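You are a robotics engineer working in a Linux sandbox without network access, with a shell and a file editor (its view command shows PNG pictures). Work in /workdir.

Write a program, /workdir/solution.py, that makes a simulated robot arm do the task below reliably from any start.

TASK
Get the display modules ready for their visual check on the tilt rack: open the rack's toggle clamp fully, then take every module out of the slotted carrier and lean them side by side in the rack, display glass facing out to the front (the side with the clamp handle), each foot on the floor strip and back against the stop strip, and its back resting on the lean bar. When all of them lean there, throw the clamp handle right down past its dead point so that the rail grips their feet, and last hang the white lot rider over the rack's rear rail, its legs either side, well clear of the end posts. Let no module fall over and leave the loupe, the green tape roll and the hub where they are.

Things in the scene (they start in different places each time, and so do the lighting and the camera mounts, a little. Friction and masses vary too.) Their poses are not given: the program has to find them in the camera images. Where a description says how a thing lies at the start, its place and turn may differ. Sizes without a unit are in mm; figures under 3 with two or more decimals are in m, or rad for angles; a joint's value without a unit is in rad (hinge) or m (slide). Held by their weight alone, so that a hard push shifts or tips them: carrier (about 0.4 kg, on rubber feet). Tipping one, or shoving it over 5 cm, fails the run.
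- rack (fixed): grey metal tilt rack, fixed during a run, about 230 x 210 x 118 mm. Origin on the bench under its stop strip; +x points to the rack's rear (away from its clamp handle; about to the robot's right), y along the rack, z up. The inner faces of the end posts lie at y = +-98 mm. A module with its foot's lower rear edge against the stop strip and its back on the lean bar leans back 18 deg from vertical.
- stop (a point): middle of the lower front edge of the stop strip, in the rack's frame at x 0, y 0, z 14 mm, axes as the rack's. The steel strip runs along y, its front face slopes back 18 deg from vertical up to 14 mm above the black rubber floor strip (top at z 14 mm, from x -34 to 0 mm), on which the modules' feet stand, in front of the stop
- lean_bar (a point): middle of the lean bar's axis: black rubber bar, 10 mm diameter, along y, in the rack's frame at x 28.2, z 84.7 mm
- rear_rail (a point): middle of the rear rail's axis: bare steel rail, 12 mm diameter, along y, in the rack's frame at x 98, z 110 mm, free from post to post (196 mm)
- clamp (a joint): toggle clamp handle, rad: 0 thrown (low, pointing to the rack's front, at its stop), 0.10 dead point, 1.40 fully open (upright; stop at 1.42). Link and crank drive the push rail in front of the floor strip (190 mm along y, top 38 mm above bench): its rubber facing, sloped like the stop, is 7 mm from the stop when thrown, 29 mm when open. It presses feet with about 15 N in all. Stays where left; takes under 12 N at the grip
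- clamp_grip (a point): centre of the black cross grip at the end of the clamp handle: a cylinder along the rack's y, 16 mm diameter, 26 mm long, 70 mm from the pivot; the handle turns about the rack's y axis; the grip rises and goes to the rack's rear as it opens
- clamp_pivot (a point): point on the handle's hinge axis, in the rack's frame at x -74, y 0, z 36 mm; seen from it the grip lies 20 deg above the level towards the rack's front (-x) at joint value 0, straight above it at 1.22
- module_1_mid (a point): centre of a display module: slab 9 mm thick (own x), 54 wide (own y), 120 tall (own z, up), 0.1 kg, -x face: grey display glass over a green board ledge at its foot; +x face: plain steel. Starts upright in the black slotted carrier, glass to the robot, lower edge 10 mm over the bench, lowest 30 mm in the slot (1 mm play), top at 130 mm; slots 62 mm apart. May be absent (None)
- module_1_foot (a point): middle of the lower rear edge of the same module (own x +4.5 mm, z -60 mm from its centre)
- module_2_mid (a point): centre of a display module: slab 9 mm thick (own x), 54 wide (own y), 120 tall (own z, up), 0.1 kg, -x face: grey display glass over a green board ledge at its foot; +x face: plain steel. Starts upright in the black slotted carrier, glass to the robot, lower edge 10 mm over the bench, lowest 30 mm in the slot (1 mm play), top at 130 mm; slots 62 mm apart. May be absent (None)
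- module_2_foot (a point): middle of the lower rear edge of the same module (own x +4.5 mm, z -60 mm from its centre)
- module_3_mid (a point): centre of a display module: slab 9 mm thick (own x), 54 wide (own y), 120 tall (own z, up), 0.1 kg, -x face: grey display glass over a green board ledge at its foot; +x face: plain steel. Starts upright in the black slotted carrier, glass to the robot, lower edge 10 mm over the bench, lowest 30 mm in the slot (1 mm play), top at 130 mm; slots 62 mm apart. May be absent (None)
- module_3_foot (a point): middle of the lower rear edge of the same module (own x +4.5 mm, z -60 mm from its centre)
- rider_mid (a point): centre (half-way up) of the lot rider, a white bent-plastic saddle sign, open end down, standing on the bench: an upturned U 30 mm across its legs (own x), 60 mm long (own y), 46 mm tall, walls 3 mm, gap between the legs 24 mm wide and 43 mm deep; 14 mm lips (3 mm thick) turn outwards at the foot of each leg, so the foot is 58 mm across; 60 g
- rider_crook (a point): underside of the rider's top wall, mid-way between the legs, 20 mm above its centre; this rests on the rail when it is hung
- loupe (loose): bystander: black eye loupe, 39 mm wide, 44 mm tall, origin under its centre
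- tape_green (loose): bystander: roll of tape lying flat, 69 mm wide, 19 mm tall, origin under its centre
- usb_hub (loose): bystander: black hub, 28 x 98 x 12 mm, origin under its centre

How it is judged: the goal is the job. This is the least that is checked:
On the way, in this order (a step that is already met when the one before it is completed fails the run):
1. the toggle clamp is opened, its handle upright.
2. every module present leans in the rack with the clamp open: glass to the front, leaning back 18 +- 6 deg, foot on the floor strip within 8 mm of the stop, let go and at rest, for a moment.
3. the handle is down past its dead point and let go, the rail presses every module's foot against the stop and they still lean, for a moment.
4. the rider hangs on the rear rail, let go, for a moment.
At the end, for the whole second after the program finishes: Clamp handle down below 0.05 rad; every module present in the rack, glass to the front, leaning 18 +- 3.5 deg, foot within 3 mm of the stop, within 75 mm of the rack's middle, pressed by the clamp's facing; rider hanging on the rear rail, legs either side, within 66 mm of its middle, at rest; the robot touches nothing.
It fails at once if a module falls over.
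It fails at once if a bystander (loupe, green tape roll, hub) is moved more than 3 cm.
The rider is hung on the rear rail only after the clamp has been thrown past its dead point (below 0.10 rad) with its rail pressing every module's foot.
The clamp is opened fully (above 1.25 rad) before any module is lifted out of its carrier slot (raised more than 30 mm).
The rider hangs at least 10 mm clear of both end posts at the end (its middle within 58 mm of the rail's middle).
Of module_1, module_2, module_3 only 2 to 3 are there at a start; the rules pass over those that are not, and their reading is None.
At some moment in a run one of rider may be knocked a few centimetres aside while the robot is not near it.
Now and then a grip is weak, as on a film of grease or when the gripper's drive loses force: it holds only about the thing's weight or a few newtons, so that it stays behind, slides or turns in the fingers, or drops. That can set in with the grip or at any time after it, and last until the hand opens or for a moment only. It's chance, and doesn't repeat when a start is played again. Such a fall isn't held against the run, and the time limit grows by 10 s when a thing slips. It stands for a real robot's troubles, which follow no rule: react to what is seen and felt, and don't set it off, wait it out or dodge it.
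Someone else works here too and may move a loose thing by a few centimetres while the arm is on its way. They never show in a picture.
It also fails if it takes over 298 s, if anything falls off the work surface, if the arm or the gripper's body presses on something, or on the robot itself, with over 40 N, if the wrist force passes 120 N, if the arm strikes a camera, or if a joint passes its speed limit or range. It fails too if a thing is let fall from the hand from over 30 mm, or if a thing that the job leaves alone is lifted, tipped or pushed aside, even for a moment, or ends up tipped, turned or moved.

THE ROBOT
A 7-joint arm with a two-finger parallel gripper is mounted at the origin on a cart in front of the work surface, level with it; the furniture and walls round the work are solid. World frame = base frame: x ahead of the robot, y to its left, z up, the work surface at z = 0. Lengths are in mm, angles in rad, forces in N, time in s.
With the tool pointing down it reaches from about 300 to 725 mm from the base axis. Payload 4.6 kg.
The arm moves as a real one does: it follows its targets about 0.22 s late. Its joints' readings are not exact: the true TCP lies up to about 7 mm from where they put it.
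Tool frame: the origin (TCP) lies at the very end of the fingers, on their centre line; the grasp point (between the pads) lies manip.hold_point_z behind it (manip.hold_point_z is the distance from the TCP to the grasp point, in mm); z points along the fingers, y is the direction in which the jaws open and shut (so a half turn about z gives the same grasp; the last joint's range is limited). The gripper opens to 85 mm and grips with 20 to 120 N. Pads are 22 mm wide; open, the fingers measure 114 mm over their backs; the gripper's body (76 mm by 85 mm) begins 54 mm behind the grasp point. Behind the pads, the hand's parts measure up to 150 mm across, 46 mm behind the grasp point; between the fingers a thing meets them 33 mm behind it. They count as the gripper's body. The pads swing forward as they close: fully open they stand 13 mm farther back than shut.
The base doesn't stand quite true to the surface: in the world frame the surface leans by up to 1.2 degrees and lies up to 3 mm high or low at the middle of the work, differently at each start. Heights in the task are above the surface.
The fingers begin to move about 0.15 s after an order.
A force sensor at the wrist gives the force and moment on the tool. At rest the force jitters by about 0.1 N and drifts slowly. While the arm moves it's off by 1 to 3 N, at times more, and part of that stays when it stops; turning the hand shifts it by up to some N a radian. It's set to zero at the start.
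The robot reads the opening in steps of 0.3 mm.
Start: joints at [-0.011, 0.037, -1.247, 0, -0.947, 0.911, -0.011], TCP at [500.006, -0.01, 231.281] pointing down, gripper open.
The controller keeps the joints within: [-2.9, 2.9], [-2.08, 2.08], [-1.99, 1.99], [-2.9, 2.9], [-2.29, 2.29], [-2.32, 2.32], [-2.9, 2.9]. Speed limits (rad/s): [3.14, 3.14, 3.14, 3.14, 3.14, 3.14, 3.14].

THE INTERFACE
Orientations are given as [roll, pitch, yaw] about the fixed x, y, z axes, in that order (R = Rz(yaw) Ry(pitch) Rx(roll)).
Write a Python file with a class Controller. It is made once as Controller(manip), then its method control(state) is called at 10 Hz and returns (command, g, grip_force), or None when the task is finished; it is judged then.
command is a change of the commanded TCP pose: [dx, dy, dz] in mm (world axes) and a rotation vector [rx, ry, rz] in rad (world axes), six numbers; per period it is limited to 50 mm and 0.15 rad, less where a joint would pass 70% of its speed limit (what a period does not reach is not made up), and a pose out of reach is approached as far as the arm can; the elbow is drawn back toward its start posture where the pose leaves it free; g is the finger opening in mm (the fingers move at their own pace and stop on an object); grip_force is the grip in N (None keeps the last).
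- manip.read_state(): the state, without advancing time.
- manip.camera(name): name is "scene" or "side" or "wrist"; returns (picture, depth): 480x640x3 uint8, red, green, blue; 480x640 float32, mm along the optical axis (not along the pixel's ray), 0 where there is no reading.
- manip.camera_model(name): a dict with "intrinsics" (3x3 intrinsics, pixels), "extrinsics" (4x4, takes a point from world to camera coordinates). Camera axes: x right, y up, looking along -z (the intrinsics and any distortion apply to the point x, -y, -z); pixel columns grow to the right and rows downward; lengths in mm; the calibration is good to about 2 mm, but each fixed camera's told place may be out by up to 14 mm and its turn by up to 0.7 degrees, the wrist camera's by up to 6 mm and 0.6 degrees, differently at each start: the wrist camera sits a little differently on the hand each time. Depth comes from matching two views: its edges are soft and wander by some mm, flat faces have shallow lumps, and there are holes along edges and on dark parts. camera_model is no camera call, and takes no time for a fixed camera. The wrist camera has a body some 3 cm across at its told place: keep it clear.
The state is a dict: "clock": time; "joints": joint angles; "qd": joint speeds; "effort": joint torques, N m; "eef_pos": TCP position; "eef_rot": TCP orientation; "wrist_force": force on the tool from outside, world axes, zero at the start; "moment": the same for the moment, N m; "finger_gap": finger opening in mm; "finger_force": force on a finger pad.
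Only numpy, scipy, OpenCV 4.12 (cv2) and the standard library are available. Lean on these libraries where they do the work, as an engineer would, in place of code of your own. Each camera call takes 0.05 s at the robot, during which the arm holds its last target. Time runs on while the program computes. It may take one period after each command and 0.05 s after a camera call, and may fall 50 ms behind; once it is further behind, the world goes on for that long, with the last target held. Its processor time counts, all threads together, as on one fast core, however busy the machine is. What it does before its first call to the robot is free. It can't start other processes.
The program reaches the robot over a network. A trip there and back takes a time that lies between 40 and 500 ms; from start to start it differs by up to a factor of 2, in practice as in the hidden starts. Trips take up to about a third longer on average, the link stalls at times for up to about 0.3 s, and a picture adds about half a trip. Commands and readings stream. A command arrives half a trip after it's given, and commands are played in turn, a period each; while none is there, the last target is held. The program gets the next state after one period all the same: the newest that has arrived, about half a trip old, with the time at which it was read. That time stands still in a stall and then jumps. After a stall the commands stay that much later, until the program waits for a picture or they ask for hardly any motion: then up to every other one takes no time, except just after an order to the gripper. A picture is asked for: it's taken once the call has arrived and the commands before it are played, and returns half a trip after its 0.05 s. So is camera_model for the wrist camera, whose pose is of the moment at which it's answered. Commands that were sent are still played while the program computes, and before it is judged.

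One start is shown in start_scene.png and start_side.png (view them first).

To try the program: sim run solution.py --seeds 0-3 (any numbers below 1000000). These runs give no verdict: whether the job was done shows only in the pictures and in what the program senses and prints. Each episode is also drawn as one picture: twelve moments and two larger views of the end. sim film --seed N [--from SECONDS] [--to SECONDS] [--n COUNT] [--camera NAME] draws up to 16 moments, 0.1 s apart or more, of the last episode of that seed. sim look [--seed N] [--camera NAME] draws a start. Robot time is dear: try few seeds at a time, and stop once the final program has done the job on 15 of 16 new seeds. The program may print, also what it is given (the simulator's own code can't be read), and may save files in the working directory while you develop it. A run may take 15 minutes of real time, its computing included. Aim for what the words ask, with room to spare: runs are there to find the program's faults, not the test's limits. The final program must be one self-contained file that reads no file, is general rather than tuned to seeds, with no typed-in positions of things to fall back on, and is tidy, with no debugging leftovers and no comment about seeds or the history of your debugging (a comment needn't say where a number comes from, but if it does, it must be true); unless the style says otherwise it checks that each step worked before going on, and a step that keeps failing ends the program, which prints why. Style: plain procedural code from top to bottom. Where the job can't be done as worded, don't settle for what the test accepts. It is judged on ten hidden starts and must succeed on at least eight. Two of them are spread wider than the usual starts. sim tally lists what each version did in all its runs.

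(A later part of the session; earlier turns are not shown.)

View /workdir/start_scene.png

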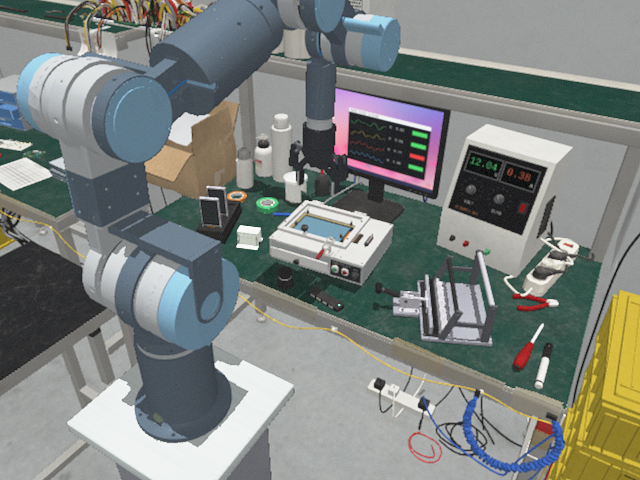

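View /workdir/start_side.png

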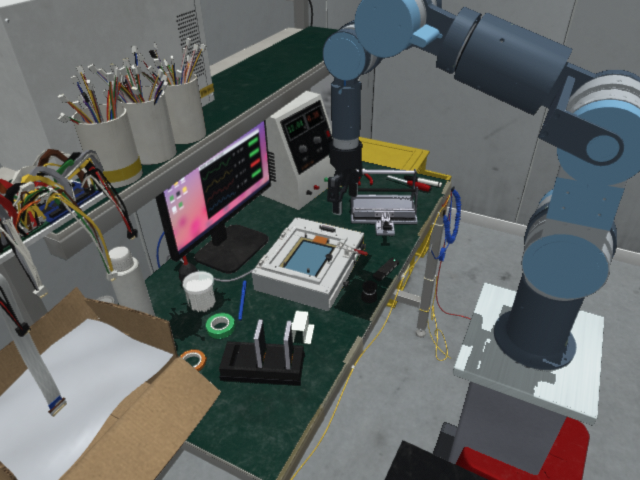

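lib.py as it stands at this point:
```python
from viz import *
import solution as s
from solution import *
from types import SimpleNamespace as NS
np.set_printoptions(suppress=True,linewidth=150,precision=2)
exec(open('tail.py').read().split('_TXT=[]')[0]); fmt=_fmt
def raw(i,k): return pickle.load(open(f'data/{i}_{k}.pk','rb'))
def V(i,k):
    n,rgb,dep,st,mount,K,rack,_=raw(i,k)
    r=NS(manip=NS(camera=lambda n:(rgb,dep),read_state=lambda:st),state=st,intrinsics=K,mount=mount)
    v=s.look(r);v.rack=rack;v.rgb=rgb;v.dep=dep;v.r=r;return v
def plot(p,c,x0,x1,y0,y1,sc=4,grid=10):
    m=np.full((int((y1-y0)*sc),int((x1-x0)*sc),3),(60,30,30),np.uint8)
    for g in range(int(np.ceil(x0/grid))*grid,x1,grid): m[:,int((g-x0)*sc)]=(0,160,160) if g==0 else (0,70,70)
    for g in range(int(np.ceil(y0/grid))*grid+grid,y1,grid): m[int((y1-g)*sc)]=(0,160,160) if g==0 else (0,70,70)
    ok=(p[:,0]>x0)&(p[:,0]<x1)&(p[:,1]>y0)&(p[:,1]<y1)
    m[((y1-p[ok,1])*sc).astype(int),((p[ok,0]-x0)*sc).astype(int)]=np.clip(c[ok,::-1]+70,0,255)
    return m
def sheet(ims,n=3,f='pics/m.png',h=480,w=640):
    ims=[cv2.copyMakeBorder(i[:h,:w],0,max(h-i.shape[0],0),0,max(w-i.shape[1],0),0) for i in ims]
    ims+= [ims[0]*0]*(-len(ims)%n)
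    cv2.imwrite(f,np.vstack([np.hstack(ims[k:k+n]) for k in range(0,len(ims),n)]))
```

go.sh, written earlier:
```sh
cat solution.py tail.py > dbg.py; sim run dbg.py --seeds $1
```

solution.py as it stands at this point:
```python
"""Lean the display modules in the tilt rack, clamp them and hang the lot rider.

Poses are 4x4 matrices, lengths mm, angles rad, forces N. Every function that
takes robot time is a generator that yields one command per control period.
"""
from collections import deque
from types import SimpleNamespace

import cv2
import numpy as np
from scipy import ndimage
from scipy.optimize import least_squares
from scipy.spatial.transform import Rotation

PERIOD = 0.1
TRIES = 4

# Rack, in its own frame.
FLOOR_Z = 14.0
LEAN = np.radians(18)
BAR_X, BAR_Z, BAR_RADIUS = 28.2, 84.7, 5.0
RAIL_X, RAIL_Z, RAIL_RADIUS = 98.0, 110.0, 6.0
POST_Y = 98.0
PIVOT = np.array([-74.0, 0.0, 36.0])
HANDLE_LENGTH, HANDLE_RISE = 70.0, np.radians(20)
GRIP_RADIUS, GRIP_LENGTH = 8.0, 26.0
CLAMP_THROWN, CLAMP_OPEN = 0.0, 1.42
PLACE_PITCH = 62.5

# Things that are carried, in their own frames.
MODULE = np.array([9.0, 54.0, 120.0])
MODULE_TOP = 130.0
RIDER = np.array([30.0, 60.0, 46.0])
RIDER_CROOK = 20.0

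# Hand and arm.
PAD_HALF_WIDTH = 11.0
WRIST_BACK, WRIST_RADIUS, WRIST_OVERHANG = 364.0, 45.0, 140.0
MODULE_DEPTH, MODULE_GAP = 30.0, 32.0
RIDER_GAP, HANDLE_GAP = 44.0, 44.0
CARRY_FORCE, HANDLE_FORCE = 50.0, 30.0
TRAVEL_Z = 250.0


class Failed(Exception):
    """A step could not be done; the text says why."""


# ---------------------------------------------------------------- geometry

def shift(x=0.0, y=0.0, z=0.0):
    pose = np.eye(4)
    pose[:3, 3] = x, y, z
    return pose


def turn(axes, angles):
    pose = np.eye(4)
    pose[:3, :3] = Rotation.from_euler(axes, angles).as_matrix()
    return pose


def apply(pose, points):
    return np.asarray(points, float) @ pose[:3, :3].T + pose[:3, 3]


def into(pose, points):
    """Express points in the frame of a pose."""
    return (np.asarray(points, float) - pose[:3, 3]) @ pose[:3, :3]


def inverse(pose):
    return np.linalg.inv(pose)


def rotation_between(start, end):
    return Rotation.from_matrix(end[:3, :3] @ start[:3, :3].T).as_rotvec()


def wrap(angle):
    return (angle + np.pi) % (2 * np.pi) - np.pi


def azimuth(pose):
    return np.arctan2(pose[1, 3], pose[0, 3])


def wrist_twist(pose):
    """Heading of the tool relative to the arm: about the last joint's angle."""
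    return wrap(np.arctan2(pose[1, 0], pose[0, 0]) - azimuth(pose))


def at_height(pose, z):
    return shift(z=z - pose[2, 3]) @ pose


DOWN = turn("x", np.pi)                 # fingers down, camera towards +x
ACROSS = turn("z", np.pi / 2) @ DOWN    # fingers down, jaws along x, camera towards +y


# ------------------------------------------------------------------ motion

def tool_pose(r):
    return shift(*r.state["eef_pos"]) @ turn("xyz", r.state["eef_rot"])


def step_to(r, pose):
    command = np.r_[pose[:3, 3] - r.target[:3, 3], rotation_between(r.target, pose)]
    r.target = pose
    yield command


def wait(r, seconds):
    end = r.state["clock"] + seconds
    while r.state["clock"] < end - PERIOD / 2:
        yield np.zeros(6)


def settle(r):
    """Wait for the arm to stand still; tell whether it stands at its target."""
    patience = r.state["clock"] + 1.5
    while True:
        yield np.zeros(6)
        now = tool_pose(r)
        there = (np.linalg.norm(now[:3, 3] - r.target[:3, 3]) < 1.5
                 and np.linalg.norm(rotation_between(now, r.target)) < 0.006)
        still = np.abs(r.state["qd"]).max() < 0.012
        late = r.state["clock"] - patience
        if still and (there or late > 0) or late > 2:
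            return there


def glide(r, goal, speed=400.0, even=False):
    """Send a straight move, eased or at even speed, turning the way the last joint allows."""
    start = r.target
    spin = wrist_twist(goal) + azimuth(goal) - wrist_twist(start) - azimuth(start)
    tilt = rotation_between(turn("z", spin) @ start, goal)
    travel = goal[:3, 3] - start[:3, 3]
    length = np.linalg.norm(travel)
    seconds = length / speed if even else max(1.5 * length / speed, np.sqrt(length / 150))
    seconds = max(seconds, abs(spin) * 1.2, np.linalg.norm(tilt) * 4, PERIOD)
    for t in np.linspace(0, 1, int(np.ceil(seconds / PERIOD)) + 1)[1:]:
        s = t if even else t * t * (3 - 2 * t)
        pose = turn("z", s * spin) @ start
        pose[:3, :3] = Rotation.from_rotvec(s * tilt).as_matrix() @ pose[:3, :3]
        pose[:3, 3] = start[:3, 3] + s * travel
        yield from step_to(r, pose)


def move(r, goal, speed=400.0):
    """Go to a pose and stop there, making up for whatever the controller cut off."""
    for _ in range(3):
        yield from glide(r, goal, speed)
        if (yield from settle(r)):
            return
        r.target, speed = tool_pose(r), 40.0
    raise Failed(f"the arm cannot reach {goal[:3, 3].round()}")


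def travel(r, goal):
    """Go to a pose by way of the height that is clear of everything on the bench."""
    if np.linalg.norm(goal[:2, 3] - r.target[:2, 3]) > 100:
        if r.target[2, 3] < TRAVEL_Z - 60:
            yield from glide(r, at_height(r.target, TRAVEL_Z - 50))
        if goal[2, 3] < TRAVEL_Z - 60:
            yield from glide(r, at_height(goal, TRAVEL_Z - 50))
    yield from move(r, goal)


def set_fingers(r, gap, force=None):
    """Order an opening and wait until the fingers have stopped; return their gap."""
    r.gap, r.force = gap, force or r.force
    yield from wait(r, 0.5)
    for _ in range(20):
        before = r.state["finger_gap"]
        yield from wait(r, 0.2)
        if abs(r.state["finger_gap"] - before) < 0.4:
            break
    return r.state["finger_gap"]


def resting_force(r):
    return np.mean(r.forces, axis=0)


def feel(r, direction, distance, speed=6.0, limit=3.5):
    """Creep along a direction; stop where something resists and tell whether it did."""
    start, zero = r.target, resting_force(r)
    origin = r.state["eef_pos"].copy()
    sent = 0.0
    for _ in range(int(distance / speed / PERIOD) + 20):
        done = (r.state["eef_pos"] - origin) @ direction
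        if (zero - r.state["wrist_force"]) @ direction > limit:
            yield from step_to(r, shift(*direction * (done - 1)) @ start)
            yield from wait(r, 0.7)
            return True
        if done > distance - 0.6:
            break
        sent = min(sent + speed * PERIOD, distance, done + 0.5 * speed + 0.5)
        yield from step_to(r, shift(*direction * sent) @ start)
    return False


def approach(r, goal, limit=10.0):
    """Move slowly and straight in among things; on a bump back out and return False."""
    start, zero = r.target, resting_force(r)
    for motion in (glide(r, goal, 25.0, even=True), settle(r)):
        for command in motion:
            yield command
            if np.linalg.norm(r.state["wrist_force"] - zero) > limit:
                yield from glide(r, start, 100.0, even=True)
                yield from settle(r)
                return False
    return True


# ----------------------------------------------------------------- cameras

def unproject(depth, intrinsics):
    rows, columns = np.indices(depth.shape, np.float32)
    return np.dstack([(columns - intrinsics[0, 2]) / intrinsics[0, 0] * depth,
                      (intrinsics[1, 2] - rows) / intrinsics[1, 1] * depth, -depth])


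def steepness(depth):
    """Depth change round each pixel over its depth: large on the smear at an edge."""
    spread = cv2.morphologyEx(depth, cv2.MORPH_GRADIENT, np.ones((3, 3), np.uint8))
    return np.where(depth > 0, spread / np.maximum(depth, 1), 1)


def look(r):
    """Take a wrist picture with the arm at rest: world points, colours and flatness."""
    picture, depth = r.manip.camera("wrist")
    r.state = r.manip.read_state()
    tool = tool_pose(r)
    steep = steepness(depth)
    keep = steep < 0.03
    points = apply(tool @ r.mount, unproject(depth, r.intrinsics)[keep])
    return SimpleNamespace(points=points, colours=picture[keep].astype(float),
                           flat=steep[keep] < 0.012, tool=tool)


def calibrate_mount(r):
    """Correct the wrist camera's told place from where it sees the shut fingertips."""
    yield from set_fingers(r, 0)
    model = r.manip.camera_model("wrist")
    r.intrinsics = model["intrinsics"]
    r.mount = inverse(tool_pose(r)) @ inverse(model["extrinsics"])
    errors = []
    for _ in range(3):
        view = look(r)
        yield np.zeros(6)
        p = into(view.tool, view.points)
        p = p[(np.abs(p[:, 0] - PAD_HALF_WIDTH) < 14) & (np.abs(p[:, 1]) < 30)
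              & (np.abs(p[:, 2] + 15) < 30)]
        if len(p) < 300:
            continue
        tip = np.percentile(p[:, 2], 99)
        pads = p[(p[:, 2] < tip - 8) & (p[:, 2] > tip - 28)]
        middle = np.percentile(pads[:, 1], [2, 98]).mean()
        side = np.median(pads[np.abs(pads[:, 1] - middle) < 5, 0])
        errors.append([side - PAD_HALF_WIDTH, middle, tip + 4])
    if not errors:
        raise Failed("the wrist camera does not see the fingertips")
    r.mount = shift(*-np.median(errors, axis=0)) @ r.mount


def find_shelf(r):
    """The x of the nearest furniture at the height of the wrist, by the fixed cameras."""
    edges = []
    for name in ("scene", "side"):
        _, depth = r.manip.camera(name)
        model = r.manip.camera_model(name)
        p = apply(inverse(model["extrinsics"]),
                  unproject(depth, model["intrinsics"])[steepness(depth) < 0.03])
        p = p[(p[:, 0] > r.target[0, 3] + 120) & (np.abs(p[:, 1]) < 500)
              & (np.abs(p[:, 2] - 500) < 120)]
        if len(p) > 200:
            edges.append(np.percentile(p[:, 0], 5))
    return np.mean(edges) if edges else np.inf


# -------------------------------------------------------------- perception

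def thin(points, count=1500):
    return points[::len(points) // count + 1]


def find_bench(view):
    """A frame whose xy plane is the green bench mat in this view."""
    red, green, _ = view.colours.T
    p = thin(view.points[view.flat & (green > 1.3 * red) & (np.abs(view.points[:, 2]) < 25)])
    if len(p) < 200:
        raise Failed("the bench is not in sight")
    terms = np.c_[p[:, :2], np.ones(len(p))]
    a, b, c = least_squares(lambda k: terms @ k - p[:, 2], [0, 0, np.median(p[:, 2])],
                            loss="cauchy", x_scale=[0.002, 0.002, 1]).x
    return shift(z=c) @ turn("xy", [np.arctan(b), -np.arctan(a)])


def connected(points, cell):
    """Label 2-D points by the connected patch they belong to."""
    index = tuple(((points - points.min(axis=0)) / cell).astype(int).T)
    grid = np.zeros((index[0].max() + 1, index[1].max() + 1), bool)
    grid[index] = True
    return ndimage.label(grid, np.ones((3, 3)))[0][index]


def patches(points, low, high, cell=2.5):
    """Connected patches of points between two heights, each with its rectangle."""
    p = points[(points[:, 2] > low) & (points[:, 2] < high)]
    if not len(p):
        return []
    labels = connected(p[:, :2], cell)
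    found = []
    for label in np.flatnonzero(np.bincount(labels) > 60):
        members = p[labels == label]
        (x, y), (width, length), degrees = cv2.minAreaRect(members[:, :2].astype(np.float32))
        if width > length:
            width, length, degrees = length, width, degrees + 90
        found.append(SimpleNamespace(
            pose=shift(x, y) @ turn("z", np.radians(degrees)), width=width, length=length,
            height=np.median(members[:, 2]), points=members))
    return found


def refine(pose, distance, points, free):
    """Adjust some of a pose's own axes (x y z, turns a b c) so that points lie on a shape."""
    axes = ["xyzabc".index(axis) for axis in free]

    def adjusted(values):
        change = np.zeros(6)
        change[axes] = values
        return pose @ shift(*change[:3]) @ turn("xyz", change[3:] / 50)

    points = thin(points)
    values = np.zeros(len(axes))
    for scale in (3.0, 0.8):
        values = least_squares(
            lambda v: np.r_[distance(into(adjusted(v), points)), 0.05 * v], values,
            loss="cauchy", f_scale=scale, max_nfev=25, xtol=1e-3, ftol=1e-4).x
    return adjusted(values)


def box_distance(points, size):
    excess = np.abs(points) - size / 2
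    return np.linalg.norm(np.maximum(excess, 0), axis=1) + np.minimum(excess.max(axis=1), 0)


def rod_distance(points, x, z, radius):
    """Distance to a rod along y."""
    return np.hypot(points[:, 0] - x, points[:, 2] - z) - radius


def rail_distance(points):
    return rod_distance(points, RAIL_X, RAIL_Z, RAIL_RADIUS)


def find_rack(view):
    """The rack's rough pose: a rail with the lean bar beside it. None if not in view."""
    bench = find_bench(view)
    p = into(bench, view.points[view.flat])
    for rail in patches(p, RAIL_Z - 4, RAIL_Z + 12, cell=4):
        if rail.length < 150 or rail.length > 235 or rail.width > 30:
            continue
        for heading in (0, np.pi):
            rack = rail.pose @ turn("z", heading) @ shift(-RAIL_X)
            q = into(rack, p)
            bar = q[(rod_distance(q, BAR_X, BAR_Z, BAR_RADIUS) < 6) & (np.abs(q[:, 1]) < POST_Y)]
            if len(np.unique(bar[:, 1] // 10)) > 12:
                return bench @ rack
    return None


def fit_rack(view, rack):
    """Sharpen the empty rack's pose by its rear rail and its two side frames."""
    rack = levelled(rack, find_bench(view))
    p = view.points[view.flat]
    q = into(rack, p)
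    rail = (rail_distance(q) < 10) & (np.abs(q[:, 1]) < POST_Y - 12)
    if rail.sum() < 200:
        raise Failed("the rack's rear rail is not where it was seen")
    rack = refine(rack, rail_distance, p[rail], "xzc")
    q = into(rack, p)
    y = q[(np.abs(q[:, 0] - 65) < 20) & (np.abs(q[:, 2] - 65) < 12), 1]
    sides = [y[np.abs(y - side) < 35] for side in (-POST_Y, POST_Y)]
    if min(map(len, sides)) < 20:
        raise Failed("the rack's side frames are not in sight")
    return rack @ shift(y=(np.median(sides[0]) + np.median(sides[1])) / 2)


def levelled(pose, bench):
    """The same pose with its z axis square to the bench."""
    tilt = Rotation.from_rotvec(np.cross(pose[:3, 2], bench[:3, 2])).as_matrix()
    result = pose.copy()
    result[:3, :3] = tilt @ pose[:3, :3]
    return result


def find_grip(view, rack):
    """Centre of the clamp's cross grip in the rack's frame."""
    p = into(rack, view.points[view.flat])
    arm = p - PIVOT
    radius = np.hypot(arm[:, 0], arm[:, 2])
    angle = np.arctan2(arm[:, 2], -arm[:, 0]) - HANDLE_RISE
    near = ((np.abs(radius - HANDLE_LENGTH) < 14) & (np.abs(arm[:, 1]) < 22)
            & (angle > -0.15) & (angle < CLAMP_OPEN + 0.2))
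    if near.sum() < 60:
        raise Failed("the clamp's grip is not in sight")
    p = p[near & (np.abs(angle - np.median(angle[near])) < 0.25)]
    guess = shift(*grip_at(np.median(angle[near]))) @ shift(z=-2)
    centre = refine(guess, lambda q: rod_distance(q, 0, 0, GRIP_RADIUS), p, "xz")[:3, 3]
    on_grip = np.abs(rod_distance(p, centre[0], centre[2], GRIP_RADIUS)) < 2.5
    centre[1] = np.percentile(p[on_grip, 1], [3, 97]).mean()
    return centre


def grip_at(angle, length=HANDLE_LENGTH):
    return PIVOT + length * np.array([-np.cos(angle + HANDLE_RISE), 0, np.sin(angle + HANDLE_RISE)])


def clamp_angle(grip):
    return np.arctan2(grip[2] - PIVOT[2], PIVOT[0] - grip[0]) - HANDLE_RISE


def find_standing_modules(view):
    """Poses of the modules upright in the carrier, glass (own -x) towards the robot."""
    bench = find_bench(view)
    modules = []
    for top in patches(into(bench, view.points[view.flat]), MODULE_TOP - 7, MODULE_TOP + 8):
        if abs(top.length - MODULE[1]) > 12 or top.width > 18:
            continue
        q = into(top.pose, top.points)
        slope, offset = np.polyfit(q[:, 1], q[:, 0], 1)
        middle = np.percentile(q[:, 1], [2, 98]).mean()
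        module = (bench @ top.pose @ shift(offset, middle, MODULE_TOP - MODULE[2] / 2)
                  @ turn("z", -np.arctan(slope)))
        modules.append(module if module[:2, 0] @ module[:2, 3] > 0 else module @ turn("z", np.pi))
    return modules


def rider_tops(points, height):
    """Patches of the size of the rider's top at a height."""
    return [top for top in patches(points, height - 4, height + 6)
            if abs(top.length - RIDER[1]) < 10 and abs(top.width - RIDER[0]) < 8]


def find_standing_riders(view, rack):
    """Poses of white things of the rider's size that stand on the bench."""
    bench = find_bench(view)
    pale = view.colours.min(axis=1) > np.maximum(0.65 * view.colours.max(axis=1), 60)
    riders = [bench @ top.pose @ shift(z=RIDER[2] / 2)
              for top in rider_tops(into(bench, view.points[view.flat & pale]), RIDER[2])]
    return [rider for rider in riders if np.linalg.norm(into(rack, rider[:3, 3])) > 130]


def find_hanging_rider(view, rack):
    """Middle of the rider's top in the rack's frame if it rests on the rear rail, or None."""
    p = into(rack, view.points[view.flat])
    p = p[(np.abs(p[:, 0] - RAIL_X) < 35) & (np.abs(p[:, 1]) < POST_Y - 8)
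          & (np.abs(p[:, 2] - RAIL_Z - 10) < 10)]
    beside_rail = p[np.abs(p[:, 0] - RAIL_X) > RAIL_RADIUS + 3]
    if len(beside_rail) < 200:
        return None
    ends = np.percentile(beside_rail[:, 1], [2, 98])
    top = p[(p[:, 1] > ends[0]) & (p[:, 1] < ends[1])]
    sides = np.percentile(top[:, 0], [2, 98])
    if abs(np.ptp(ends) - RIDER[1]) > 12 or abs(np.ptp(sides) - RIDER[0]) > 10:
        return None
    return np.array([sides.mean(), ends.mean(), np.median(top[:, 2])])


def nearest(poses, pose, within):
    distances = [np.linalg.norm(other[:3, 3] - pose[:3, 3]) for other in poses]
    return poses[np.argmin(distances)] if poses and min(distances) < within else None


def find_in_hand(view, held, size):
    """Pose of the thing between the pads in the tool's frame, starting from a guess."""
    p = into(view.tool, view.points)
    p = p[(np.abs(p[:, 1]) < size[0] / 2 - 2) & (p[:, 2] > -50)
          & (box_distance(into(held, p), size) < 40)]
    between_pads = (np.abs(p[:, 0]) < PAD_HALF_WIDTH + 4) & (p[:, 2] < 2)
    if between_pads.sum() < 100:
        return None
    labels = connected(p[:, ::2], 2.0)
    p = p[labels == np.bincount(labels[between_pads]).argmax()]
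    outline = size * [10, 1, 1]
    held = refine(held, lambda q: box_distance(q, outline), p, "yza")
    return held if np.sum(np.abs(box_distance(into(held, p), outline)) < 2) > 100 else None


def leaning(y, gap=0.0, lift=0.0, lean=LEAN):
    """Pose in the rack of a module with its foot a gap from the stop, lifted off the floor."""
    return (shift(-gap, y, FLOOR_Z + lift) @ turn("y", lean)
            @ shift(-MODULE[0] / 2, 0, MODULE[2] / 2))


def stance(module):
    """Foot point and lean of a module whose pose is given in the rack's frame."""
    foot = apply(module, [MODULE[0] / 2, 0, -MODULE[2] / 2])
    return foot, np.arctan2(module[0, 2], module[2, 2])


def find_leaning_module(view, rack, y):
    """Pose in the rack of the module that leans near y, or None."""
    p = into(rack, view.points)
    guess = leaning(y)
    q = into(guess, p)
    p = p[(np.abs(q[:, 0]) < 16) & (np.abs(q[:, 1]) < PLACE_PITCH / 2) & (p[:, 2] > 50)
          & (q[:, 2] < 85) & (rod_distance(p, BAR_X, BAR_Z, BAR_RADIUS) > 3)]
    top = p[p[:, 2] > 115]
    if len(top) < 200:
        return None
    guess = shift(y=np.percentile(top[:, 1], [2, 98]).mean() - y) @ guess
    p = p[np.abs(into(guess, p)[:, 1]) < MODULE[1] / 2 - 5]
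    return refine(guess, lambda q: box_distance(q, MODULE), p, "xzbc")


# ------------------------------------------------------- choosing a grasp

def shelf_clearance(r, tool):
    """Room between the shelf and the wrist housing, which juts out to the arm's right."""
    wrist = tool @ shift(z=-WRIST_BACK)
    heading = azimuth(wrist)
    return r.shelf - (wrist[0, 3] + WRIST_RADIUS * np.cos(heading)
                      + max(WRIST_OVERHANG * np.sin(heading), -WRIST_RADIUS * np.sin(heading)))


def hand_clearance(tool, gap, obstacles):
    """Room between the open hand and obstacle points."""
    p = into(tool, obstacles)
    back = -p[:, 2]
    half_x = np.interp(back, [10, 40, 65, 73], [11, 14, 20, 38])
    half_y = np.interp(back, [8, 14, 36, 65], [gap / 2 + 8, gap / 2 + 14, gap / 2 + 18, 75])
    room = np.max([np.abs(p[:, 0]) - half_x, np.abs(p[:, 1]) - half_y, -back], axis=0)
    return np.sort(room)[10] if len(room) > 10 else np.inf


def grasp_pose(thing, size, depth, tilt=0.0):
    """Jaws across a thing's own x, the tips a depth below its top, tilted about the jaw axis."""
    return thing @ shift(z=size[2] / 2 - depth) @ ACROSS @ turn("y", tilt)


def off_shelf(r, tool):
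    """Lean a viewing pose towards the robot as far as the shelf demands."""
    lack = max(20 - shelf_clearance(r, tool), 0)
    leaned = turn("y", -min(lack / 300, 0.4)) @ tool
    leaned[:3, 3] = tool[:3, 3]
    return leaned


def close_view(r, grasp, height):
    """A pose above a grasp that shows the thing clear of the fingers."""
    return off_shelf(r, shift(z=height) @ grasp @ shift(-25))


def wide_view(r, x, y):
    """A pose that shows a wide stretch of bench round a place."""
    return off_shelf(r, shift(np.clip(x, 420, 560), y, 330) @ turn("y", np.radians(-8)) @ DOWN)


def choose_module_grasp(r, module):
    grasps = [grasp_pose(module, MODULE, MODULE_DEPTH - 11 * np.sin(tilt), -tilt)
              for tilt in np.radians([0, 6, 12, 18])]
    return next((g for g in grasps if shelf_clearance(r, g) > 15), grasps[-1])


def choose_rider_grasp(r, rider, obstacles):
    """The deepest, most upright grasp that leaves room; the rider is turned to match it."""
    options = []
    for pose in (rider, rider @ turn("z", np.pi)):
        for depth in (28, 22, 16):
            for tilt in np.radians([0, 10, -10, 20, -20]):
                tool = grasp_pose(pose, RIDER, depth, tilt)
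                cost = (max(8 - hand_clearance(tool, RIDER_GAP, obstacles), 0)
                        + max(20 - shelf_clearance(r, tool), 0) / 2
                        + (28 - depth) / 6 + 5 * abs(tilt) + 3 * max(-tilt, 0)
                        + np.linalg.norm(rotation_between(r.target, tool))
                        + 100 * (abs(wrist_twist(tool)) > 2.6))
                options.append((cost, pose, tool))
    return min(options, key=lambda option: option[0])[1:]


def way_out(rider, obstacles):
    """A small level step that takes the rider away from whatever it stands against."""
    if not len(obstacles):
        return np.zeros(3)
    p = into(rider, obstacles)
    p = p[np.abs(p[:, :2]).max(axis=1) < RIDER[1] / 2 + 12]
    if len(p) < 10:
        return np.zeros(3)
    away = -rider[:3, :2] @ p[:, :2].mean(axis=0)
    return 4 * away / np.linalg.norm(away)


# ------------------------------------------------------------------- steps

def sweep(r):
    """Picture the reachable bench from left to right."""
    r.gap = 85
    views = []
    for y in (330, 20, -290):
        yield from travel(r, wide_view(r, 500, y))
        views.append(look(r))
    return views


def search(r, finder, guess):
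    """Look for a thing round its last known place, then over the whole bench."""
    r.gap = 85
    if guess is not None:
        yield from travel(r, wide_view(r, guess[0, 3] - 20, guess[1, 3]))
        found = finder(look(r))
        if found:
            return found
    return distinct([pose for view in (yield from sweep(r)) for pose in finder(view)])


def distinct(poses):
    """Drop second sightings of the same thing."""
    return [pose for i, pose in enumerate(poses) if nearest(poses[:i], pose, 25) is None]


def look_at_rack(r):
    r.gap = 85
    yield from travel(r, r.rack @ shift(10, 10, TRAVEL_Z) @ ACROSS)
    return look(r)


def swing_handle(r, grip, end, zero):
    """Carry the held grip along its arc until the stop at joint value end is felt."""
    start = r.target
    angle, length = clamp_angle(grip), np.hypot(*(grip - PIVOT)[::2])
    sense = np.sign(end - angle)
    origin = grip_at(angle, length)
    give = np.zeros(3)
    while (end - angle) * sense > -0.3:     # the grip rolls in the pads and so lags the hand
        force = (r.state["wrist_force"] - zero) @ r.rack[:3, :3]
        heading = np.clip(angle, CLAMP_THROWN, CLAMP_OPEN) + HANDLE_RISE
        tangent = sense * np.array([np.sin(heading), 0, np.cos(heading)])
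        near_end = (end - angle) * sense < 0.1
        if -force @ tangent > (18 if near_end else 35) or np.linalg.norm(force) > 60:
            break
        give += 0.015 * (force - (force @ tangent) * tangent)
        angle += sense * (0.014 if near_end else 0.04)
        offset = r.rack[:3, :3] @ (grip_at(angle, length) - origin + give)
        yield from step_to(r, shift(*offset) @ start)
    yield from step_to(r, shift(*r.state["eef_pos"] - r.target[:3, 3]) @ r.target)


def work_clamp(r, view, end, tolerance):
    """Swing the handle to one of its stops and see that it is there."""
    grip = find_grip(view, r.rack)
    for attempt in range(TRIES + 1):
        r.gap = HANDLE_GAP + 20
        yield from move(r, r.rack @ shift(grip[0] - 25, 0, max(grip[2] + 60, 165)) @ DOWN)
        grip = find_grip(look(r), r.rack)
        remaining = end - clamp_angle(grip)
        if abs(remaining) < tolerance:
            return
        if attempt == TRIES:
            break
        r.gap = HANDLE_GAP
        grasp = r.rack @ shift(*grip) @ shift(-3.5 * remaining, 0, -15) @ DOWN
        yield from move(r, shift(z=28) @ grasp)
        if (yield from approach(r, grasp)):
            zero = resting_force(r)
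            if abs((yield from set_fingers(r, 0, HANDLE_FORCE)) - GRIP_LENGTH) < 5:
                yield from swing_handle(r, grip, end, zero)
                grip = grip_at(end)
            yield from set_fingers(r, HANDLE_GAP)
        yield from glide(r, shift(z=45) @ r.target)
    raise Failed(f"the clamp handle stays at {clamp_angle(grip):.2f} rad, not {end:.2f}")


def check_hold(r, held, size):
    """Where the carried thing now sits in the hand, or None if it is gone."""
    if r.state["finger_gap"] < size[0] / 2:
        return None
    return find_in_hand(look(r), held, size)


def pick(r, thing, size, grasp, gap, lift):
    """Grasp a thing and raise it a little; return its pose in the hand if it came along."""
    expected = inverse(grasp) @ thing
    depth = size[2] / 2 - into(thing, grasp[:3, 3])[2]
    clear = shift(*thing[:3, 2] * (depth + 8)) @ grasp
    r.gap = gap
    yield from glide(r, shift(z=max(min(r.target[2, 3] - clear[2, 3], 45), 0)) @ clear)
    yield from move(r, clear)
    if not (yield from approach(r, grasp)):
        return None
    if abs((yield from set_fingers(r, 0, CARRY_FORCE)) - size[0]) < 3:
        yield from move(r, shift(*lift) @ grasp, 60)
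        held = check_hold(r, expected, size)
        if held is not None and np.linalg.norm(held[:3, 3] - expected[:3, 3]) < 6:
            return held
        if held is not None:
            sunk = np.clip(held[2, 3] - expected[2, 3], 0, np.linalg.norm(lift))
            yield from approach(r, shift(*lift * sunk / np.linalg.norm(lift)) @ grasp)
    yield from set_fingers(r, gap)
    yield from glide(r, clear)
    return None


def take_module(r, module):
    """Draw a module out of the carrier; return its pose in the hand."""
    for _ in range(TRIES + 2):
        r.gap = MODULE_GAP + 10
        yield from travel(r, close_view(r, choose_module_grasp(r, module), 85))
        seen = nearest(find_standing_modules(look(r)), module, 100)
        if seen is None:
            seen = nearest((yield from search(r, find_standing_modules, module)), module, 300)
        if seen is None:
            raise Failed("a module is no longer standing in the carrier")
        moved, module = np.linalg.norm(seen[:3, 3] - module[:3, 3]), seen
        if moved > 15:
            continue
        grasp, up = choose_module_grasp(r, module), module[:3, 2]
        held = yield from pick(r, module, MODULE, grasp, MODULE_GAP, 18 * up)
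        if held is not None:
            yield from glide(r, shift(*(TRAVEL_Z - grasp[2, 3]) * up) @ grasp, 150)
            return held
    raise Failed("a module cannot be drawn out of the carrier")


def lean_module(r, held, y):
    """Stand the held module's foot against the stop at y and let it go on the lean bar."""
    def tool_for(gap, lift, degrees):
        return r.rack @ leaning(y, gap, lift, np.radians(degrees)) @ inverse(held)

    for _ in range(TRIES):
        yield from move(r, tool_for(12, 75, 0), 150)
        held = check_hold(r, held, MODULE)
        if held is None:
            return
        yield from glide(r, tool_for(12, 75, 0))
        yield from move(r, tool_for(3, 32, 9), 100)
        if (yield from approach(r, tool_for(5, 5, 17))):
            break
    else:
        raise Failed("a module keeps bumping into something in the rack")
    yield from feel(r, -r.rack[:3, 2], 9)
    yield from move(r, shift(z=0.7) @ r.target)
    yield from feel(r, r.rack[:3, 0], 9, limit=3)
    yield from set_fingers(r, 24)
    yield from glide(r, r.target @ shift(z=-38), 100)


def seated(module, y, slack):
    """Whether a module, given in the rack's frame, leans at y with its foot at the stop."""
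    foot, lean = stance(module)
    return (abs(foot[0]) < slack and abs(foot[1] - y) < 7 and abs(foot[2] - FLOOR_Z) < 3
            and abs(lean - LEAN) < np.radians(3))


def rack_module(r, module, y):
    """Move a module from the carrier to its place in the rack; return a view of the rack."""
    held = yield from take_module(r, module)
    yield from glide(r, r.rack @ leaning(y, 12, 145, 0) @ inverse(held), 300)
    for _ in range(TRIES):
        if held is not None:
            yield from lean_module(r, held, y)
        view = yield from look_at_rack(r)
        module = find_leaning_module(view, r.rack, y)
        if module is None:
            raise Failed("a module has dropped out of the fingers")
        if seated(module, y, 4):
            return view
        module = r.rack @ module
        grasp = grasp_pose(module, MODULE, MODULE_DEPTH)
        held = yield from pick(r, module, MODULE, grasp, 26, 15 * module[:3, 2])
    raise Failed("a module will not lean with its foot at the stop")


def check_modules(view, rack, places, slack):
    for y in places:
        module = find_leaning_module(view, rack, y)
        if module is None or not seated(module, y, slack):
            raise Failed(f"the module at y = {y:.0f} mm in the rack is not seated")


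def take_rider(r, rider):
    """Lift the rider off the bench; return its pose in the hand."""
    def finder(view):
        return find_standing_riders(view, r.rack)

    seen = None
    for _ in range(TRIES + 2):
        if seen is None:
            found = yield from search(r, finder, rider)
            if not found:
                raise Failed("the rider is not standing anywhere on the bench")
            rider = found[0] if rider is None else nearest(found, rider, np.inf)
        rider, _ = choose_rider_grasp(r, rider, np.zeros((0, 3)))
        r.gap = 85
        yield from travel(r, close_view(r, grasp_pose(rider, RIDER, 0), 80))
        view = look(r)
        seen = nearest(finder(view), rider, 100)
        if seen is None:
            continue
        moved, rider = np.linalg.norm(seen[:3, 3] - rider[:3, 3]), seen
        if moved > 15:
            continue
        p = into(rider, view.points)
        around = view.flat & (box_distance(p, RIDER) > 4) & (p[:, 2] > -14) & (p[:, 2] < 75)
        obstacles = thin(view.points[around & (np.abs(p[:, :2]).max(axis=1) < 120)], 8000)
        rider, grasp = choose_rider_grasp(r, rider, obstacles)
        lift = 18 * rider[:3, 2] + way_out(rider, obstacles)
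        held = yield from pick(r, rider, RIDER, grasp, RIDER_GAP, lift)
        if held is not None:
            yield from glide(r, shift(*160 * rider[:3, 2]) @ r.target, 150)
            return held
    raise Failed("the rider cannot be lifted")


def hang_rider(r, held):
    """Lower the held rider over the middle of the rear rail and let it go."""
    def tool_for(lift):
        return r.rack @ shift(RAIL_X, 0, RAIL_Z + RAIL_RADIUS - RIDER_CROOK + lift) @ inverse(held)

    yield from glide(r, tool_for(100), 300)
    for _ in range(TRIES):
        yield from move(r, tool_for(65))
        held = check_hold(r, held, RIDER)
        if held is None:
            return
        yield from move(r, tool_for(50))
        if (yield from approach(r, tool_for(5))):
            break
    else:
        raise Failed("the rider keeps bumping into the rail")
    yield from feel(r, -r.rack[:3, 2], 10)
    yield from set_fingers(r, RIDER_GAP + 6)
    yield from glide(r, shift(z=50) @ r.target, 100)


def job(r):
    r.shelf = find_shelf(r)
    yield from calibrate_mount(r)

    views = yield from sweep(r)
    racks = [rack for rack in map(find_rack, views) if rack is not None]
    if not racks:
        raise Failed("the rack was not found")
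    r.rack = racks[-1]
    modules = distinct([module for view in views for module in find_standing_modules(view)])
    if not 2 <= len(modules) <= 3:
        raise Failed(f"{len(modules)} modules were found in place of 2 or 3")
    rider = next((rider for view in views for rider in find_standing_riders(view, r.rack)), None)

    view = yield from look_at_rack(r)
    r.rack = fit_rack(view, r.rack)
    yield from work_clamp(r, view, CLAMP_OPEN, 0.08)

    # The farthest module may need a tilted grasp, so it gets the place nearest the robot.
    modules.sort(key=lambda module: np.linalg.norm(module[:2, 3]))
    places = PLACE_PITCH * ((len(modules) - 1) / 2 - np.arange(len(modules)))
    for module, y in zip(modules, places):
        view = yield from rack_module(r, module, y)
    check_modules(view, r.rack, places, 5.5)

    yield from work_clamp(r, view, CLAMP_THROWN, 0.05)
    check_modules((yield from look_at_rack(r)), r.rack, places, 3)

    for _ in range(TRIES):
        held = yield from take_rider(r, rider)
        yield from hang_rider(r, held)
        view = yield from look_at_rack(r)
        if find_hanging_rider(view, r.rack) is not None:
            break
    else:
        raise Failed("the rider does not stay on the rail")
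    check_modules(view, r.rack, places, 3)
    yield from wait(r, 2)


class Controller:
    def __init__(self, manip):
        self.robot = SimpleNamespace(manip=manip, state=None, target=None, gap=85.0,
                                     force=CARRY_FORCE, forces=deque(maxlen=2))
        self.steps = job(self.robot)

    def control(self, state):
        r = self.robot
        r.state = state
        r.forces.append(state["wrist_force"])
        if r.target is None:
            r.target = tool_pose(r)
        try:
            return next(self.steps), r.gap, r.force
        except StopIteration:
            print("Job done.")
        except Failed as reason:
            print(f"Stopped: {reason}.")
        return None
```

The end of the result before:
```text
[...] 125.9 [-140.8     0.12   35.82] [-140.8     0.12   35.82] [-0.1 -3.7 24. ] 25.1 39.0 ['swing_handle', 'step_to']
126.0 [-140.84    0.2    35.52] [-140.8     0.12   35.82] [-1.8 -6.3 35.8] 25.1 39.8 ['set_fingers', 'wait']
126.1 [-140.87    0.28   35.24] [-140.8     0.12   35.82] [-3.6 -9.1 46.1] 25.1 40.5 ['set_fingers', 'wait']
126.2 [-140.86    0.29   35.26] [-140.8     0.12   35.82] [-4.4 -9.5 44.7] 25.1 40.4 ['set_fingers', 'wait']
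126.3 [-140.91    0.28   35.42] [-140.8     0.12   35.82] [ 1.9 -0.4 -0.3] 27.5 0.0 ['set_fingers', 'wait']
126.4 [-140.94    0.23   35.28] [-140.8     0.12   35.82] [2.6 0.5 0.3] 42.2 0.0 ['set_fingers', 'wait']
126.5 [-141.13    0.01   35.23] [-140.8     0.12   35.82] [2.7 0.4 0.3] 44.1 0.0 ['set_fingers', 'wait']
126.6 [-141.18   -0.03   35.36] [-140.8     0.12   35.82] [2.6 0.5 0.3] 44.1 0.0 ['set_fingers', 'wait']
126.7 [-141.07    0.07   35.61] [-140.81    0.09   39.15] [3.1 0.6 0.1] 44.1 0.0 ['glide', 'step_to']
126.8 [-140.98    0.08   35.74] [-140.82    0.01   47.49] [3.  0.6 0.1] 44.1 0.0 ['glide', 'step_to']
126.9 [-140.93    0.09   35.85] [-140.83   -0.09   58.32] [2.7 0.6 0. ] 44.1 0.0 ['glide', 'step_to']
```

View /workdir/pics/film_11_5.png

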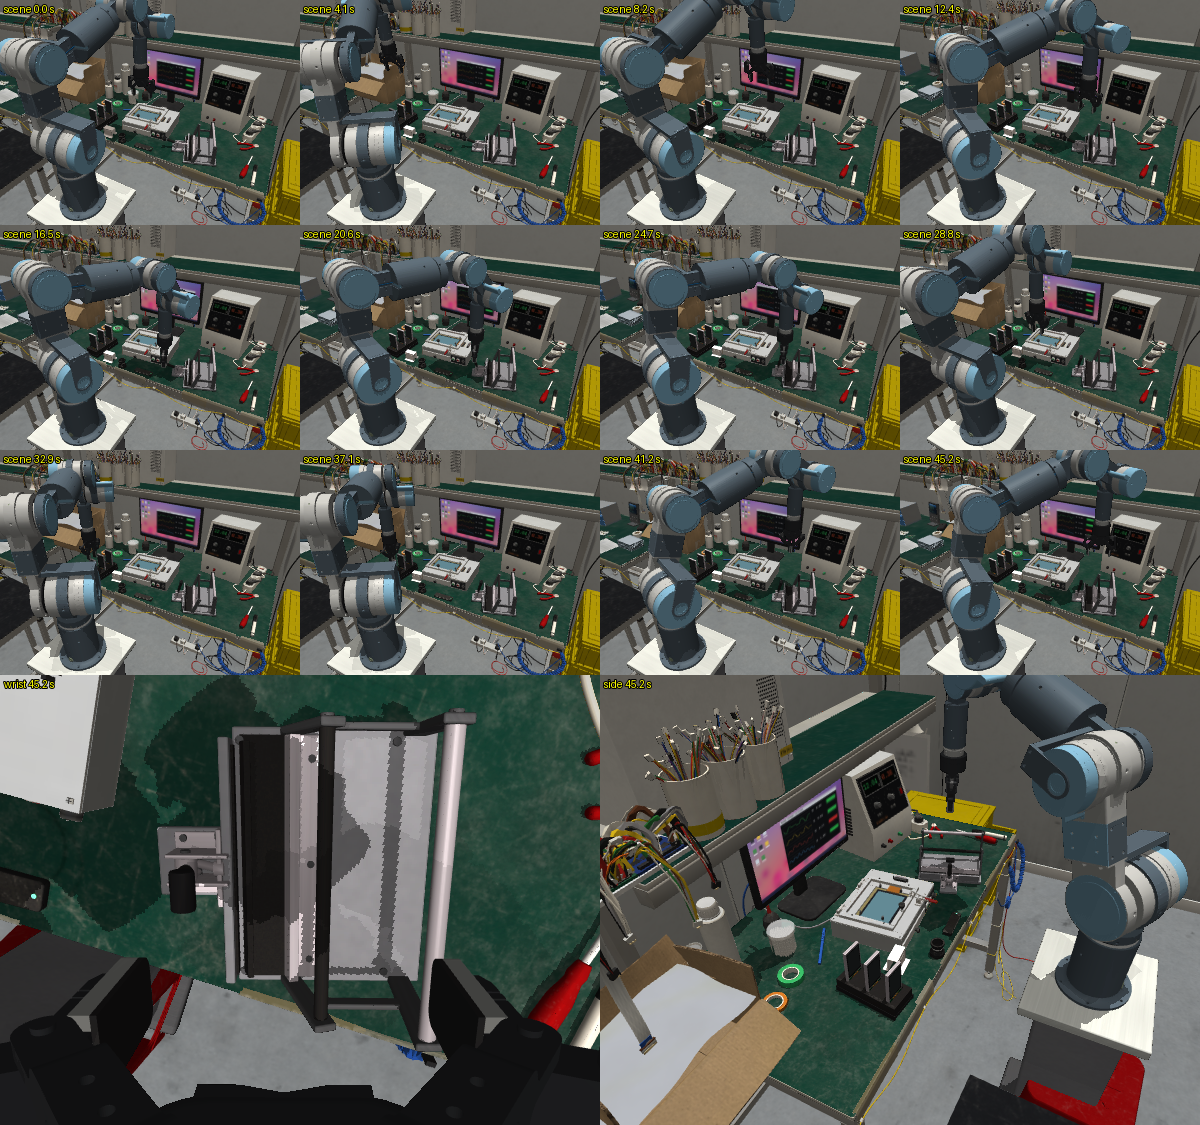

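```bash
cd /workdir; python3 - <<'E'
s=open('solution.py').read()
def sub(a,b,new):
    global s
    i=s.index(a);j=s.index(b,i);s=s[:i]+new+s[j:]
def rep(a,b):
    global s
    assert s.count(a)==1,a
    s=s.replace(a,b)
rep('''    modules = []
    for top in patches(into(bench, view.points[view.flat]), MODULE_TOP - 7, MODULE_TOP + 8):
        if abs(top.length - MODULE[1]) > 12 or top.width > 18:
            continue
''','''    p = into(bench, view.points[view.flat])
    modules = []
    for top in patches(p, MODULE_TOP - 7, MODULE_TOP + 8):
        if abs(top.length - MODULE[1]) > 12 or top.width > 18 or not is_summit(top, p):
            continue
''')
rep('''def refine(''','''def is_summit(patch, points):
    """Whether a patch is the top of something, as against a slice through a wall."""
    p = into(patch.pose, points[np.abs(points[:, 2] - patch.height - 18) < 10])
    above = (np.abs(p[:, 0]) < patch.width / 2 + 4) & (np.abs(p[:, 1]) < patch.length / 2)
    return above.sum() < 0.1 * len(patch.points)


def refine(''')
sub("def swing_handle(","def work_clamp(",'''def handle_grasp(rack, grip, angle, lead):
    """Jaws on the ends of the cross grip, the hand leaning a little the way the handle does."""
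    return rack @ shift(*grip) @ turn("y", 0.35 * (angle - 0.65)) @ shift(-lead, 0, -15) @ DOWN


def swing_handle(r, grip, end, lead, zero):
    """Carry the held grip along its arc until the stop at joint value end is felt."""
    angle, length = clamp_angle(grip), np.hypot(*(grip - PIVOT)[::2])
    sense = np.sign(end - angle)
    give = grip - grip_at(angle, length)
    while (end - angle) * sense > -0.35:     # the grip rolls in the pads and so lags the hand
        force = (r.state["wrist_force"] - zero) @ r.rack[:3, :3]
        heading = np.clip(angle, CLAMP_THROWN, CLAMP_OPEN) + HANDLE_RISE
        tangent = sense * np.array([np.sin(heading), 0, np.cos(heading)])
        near_end = (end - angle) * sense < 0.1
        if -force @ tangent > (16 if near_end else 35) or np.linalg.norm(force) > 60:
            break
        give += 0.015 * (force - (force @ tangent) * tangent)
        angle += sense * (0.012 if near_end else 0.04)
        yield from step_to(r, handle_grasp(r.rack, grip_at(angle, length) + give, angle, lead))
    yield from step_to(r, tool_pose(r))


''')
rep('''        grasp = r.rack @ shift(*grip) @ shift(-3.5 * remaining, 0, -15) @ DOWN
''','''        lead = 3.5 * remaining
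        grasp = handle_grasp(r.rack, grip, clamp_angle(grip), lead)
''')
rep("swing_handle(r, grip, end, zero)","swing_handle(r, grip, end, lead, zero)")
rep('''def check_hold(''','''def carry(r, motion, size):
    """Play a motion with a thing in hand; break off and return False if it is lost."""
    for command in motion:
        yield command
        if r.state["finger_gap"] < size[0] / 2:
            return False
        if r.state["finger_force"] < CARRY_FORCE / 2:
            r.force = FULL_FORCE
    return True


def check_hold(''')
rep("CARRY_FORCE, HANDLE_FORCE = 50.0, 30.0","HANDLE_FORCE, CARRY_FORCE, FULL_FORCE = 30.0, 50.0, 120.0")
rep("        yield from move(r, shift(*lift) @ grasp, 60)\n","        yield from carry(r, move(r, shift(*lift) @ grasp, 60), size)\n")
rep('''            yield from glide(r, shift(*(TRAVEL_Z - grasp[2, 3]) * up) @ grasp, 150)
            return held
''','''            raised = shift(*(TRAVEL_Z - grasp[2, 3]) * up) @ grasp
            if (yield from carry(r, glide(r, raised, 150), MODULE)):
                return held
            yield from glide(r, raised)
''')
rep('''    yield from glide(r, r.rack @ leaning(y, 12, 145, 0) @ inverse(held), 300)
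''','''    yield from carry(r, glide(r, r.rack @ leaning(y, 12, 145, 0) @ inverse(held), 300), MODULE)
''')
rep('''            yield from glide(r, shift(*160 * rider[:3, 2]) @ r.target, 150)
            return held
''','''            raised = shift(*160 * rider[:3, 2]) @ r.target
            if (yield from carry(r, glide(r, raised, 150), RIDER)):
                return held
            yield from glide(r, raised)
            seen = None
''')
rep("    yield from glide(r, tool_for(100), 300)\n","    yield from carry(r, glide(r, tool_for(100), 300), RIDER)\n")
open('solution.py','w').write(s)
E
cat > ev.py <<'E'
from lib import *
import sys,os
fs=sorted(glob.glob('data/*.log'),key=os.path.getmtime)[-int(sys.argv[1]):]
for f in fs:
    L=pickle.load(open(f,'rb'));out=[];t0=None;n=0
    for st,T,g,nm in L:
        if g==0 and 'calibrate_mount' not in nm:
            if t0 is None: t0=st['clock'];n+=1;seen=False;fs_=[]
            if st['clock']>t0+.75 and st['finger_force']<15:
                if not seen: out.append(f"WEAK t={st['clock']:.1f} after {st['clock']-t0:.1f} F={st['finger_force']:.1f} gap={st['finger_gap']:.1f} at {st['eef_pos'].round()} {nm[1:]}")
                seen=True
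        else: t0=None
    txt=open(f[:-3]+'txt').read().splitlines()
    print(f,n,'grips',L[-1][0]['clock'],'minelbow',max(l[0]['joints'][2] for l in L).round(2),'j7',max(abs(l[0]['joints'][6]) for l in L).round(2))
    for o in out: print('   ',o)
    print('    angles',[l.split()[-1] for i,l in enumerate(txt) if 'clamp_angle' in l and 'find_grip' in txt[i-1]])
    print('    feet',[l.split('([')[1].split(']')[0] for l in txt if 'stance' in l][-3:],[l.split('->')[1] for l in txt if 'hanging' in l])
    for l in txt:
        if 'False' in l or ('None' in l and any(k in l for k in('pick','check_hold','leaning_mod','hanging'))): print('   !',l)
E
python3 ev.py 10
python3 -c "
from lib import *
for I in ('065039443','065038396','065038664','065039289','063518804','064050367','064050615','064050966'):
    print([len(find_standing_modules(V(I,k))) for k in (5,6,7)])
"
bash go.sh 4-5 | grep -v picture;  bash go.sh 7-8| grep -v picture; python3 ev.py 4
```

```text
data/064050615.log 5 grips 112.9 minelbow -0.41 j7 1.62
    WEAK t=34.0 after 1.6 F=14.4 gap=8.8 at [414. 359. 121.] ['take_module', 'move', 'settle']
    WEAK t=102.8 after 4.6 F=7.5 gap=29.9 at [613.   2. 182.] ['hang_rider', 'glide', 'step_to']
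    angles ['0.02', '1.34', '1.35', '0.02']
    feet [' -0.1 -28.   13.9', '-2.1 32.6  9.9', '  1.4 -29.5  10.2'] []
data/064050367.log 5 grips 121.0 minelbow -0.52 j7 1.88
    angles ['0.00', '1.32', '1.32', '0.00']
    feet ['-1.6 63.6 14.3', '-1.8  2.9 14.2', ' -0.4 -58.5  14. '] []
data/064050966.log 6 grips 145.0917 minelbow -0.43 j7 2.4
    angles ['0.01', '1.33', '1.33', '0.00']
    feet ['-4.4 61.8 10.2', '-3.7  0.7 10.4', ' -2.5 -59.6  10.4'] []
data/065038396.log 0 grips 8.8833 minelbow -0.85 j7 0.6
    angles []
    feet [] []
data/065039443.log 0 grips 9.675 minelbow -0.85 j7 0.6
    angles []
    feet [] []
data/065039289.log 2 grips 43.6333 minelbow -0.85 j7 0.95
    WEAK t=36.9 after 2.1 F=3.8 gap=8.8 at [428. 284. 120.] ['rack_module', 'take_module', 'glide', 'step_to']
    angles ['0.02', '1.41']
    feet [] []
   !   42.3 check_hold -> None
   !   43.9 find_leaning_module -> None
data/065038664.log 7 grips 168.9667 minelbow -0.16 j7 1.3
    WEAK t=142.0 after 0.8 F=1.7 gap=29.9 at [516. 254.  22.] ['take_rider', 'pick', 'set_fingers', 'wait']
    angles ['0.00', '1.42', '1.42', '0.01']
    feet ['-1.1 63.2 14.5', '-0.7  1.9 14.3', ' -0.1 -58.8  14. '] [' [ 97.2   3.  119.2]']
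   !  144.7 pick [7.1s] -> None
[3, 0, 0]
[3, 0, 0]
[3, 0, 0]
[3, 0, 0]
[2, 0, 0]
[3, 0, 0]
[2, 0, 0]
[3, 0, 0]
seed 4: ran (160.63 s, 0.53 s of it while the program computed)
  peaks (forces smoothed over 0.04 s; joint_speed as a share of its limit): {'wrist_N': 45.58, 'joint_speed': 0.44}
  printed:
    id 070226565
    Job done.
seed 5: ran (159.48 s, 0.57 s of it while the program computed)
  peaks (forces smoothed over 0.04 s; joint_speed as a share of its limit): {'wrist_N': 43.81, 'joint_speed': 0.6}; upsets: ['rider knocked at 20.5 s']
  printed:
    id 070226953
    Job done.
2 run
seed 7: ran (171.96 s, 0.92 s of it while the program computed)
  peaks (forces smoothed over 0.04 s; joint_speed as a share of its limit): {'wrist_N': 43.96, 'joint_speed': 0.43}; upsets: ['rider knocked at 12.3 s']
  printed:
    id 070943523
    Job done.
seed 8: ran (133.31 s, 0.41 s of it while the program computed)
  peaks (forces smoothed over 0.04 s; joint_speed as a share of its limit): {'wrist_N': 48.22, 'joint_speed': 0.43}; upsets: ['rider knocked at 24.7 s', 'rider was moved 16 mm at 34.2 s']
  printed:
    id 070944599
    Job done.
2 run
data/070226565.log 6 grips 159.2083 minelbow -0.1 j7 1.94
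    angles ['0.01', '1.41', '1.41', '0.00']
    feet ['-1.4 63.7 14.4', '-0.6  2.9 14.1', ' -1.4 -58.7  14.1'] [' [ 97.    3.5 119.2]']
data/070226953.log 6 grips 158.075 minelbow -0.59 j7 1.82
    WEAK t=100.4 after 14.1 F=13.7 gap=8.8 at [ 452. -321.   90.] ['rack_module', 'lean_module', 'feel', 'wait']
    angles ['0.01', '1.41', '1.41', '0.01']
    feet ['-1.3 63.8 14.5', '-1.1  2.6 14.7', ' -1.7 -58.1  14.7'] [' [ 97.    2.1 119.5]']
data/070944599.log 5 grips 131.8833 minelbow -0.46 j7 1.44
    WEAK t=70.3 after 7.1 F=13.0 gap=8.8 at [ 499. -298.  249.] ['rack_module', 'lean_module', 'move', 'glide', 'step_to']
    angles ['0.01', '1.40', '1.39', '0.01']
    feet [' -1.3 -28.5  14.3', '-1.4 32.8 14.3', ' -1.6 -28.3  14.3'] [' [ 97.5   2.6 119.1]']
data/070943523.log 8 grips 170.575 minelbow -0.26 j7 1.54
    WEAK t=90.4 after 0.8 F=5.9 gap=8.8 at [563. 396. 108.] ['rack_module', 'take_module', 'pick', 'set_fingers', 'wait']
    WEAK t=98.6 after 0.8 F=3.3 gap=9.1 at [564. 396. 108.] ['rack_module', 'take_module', 'pick', 'carry']
    angles ['0.00', '1.39', '1.40', '0.01']
    feet ['-1.4 62.6 14.1', '-1.7  1.9 14.3', ' -0.6 -59.3  13.9'] [' [ 97.4   2.5 119.3]']
   !   92.9 pick [6.9s] -> None
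   !  100.9 pick [6.8s] -> None
```

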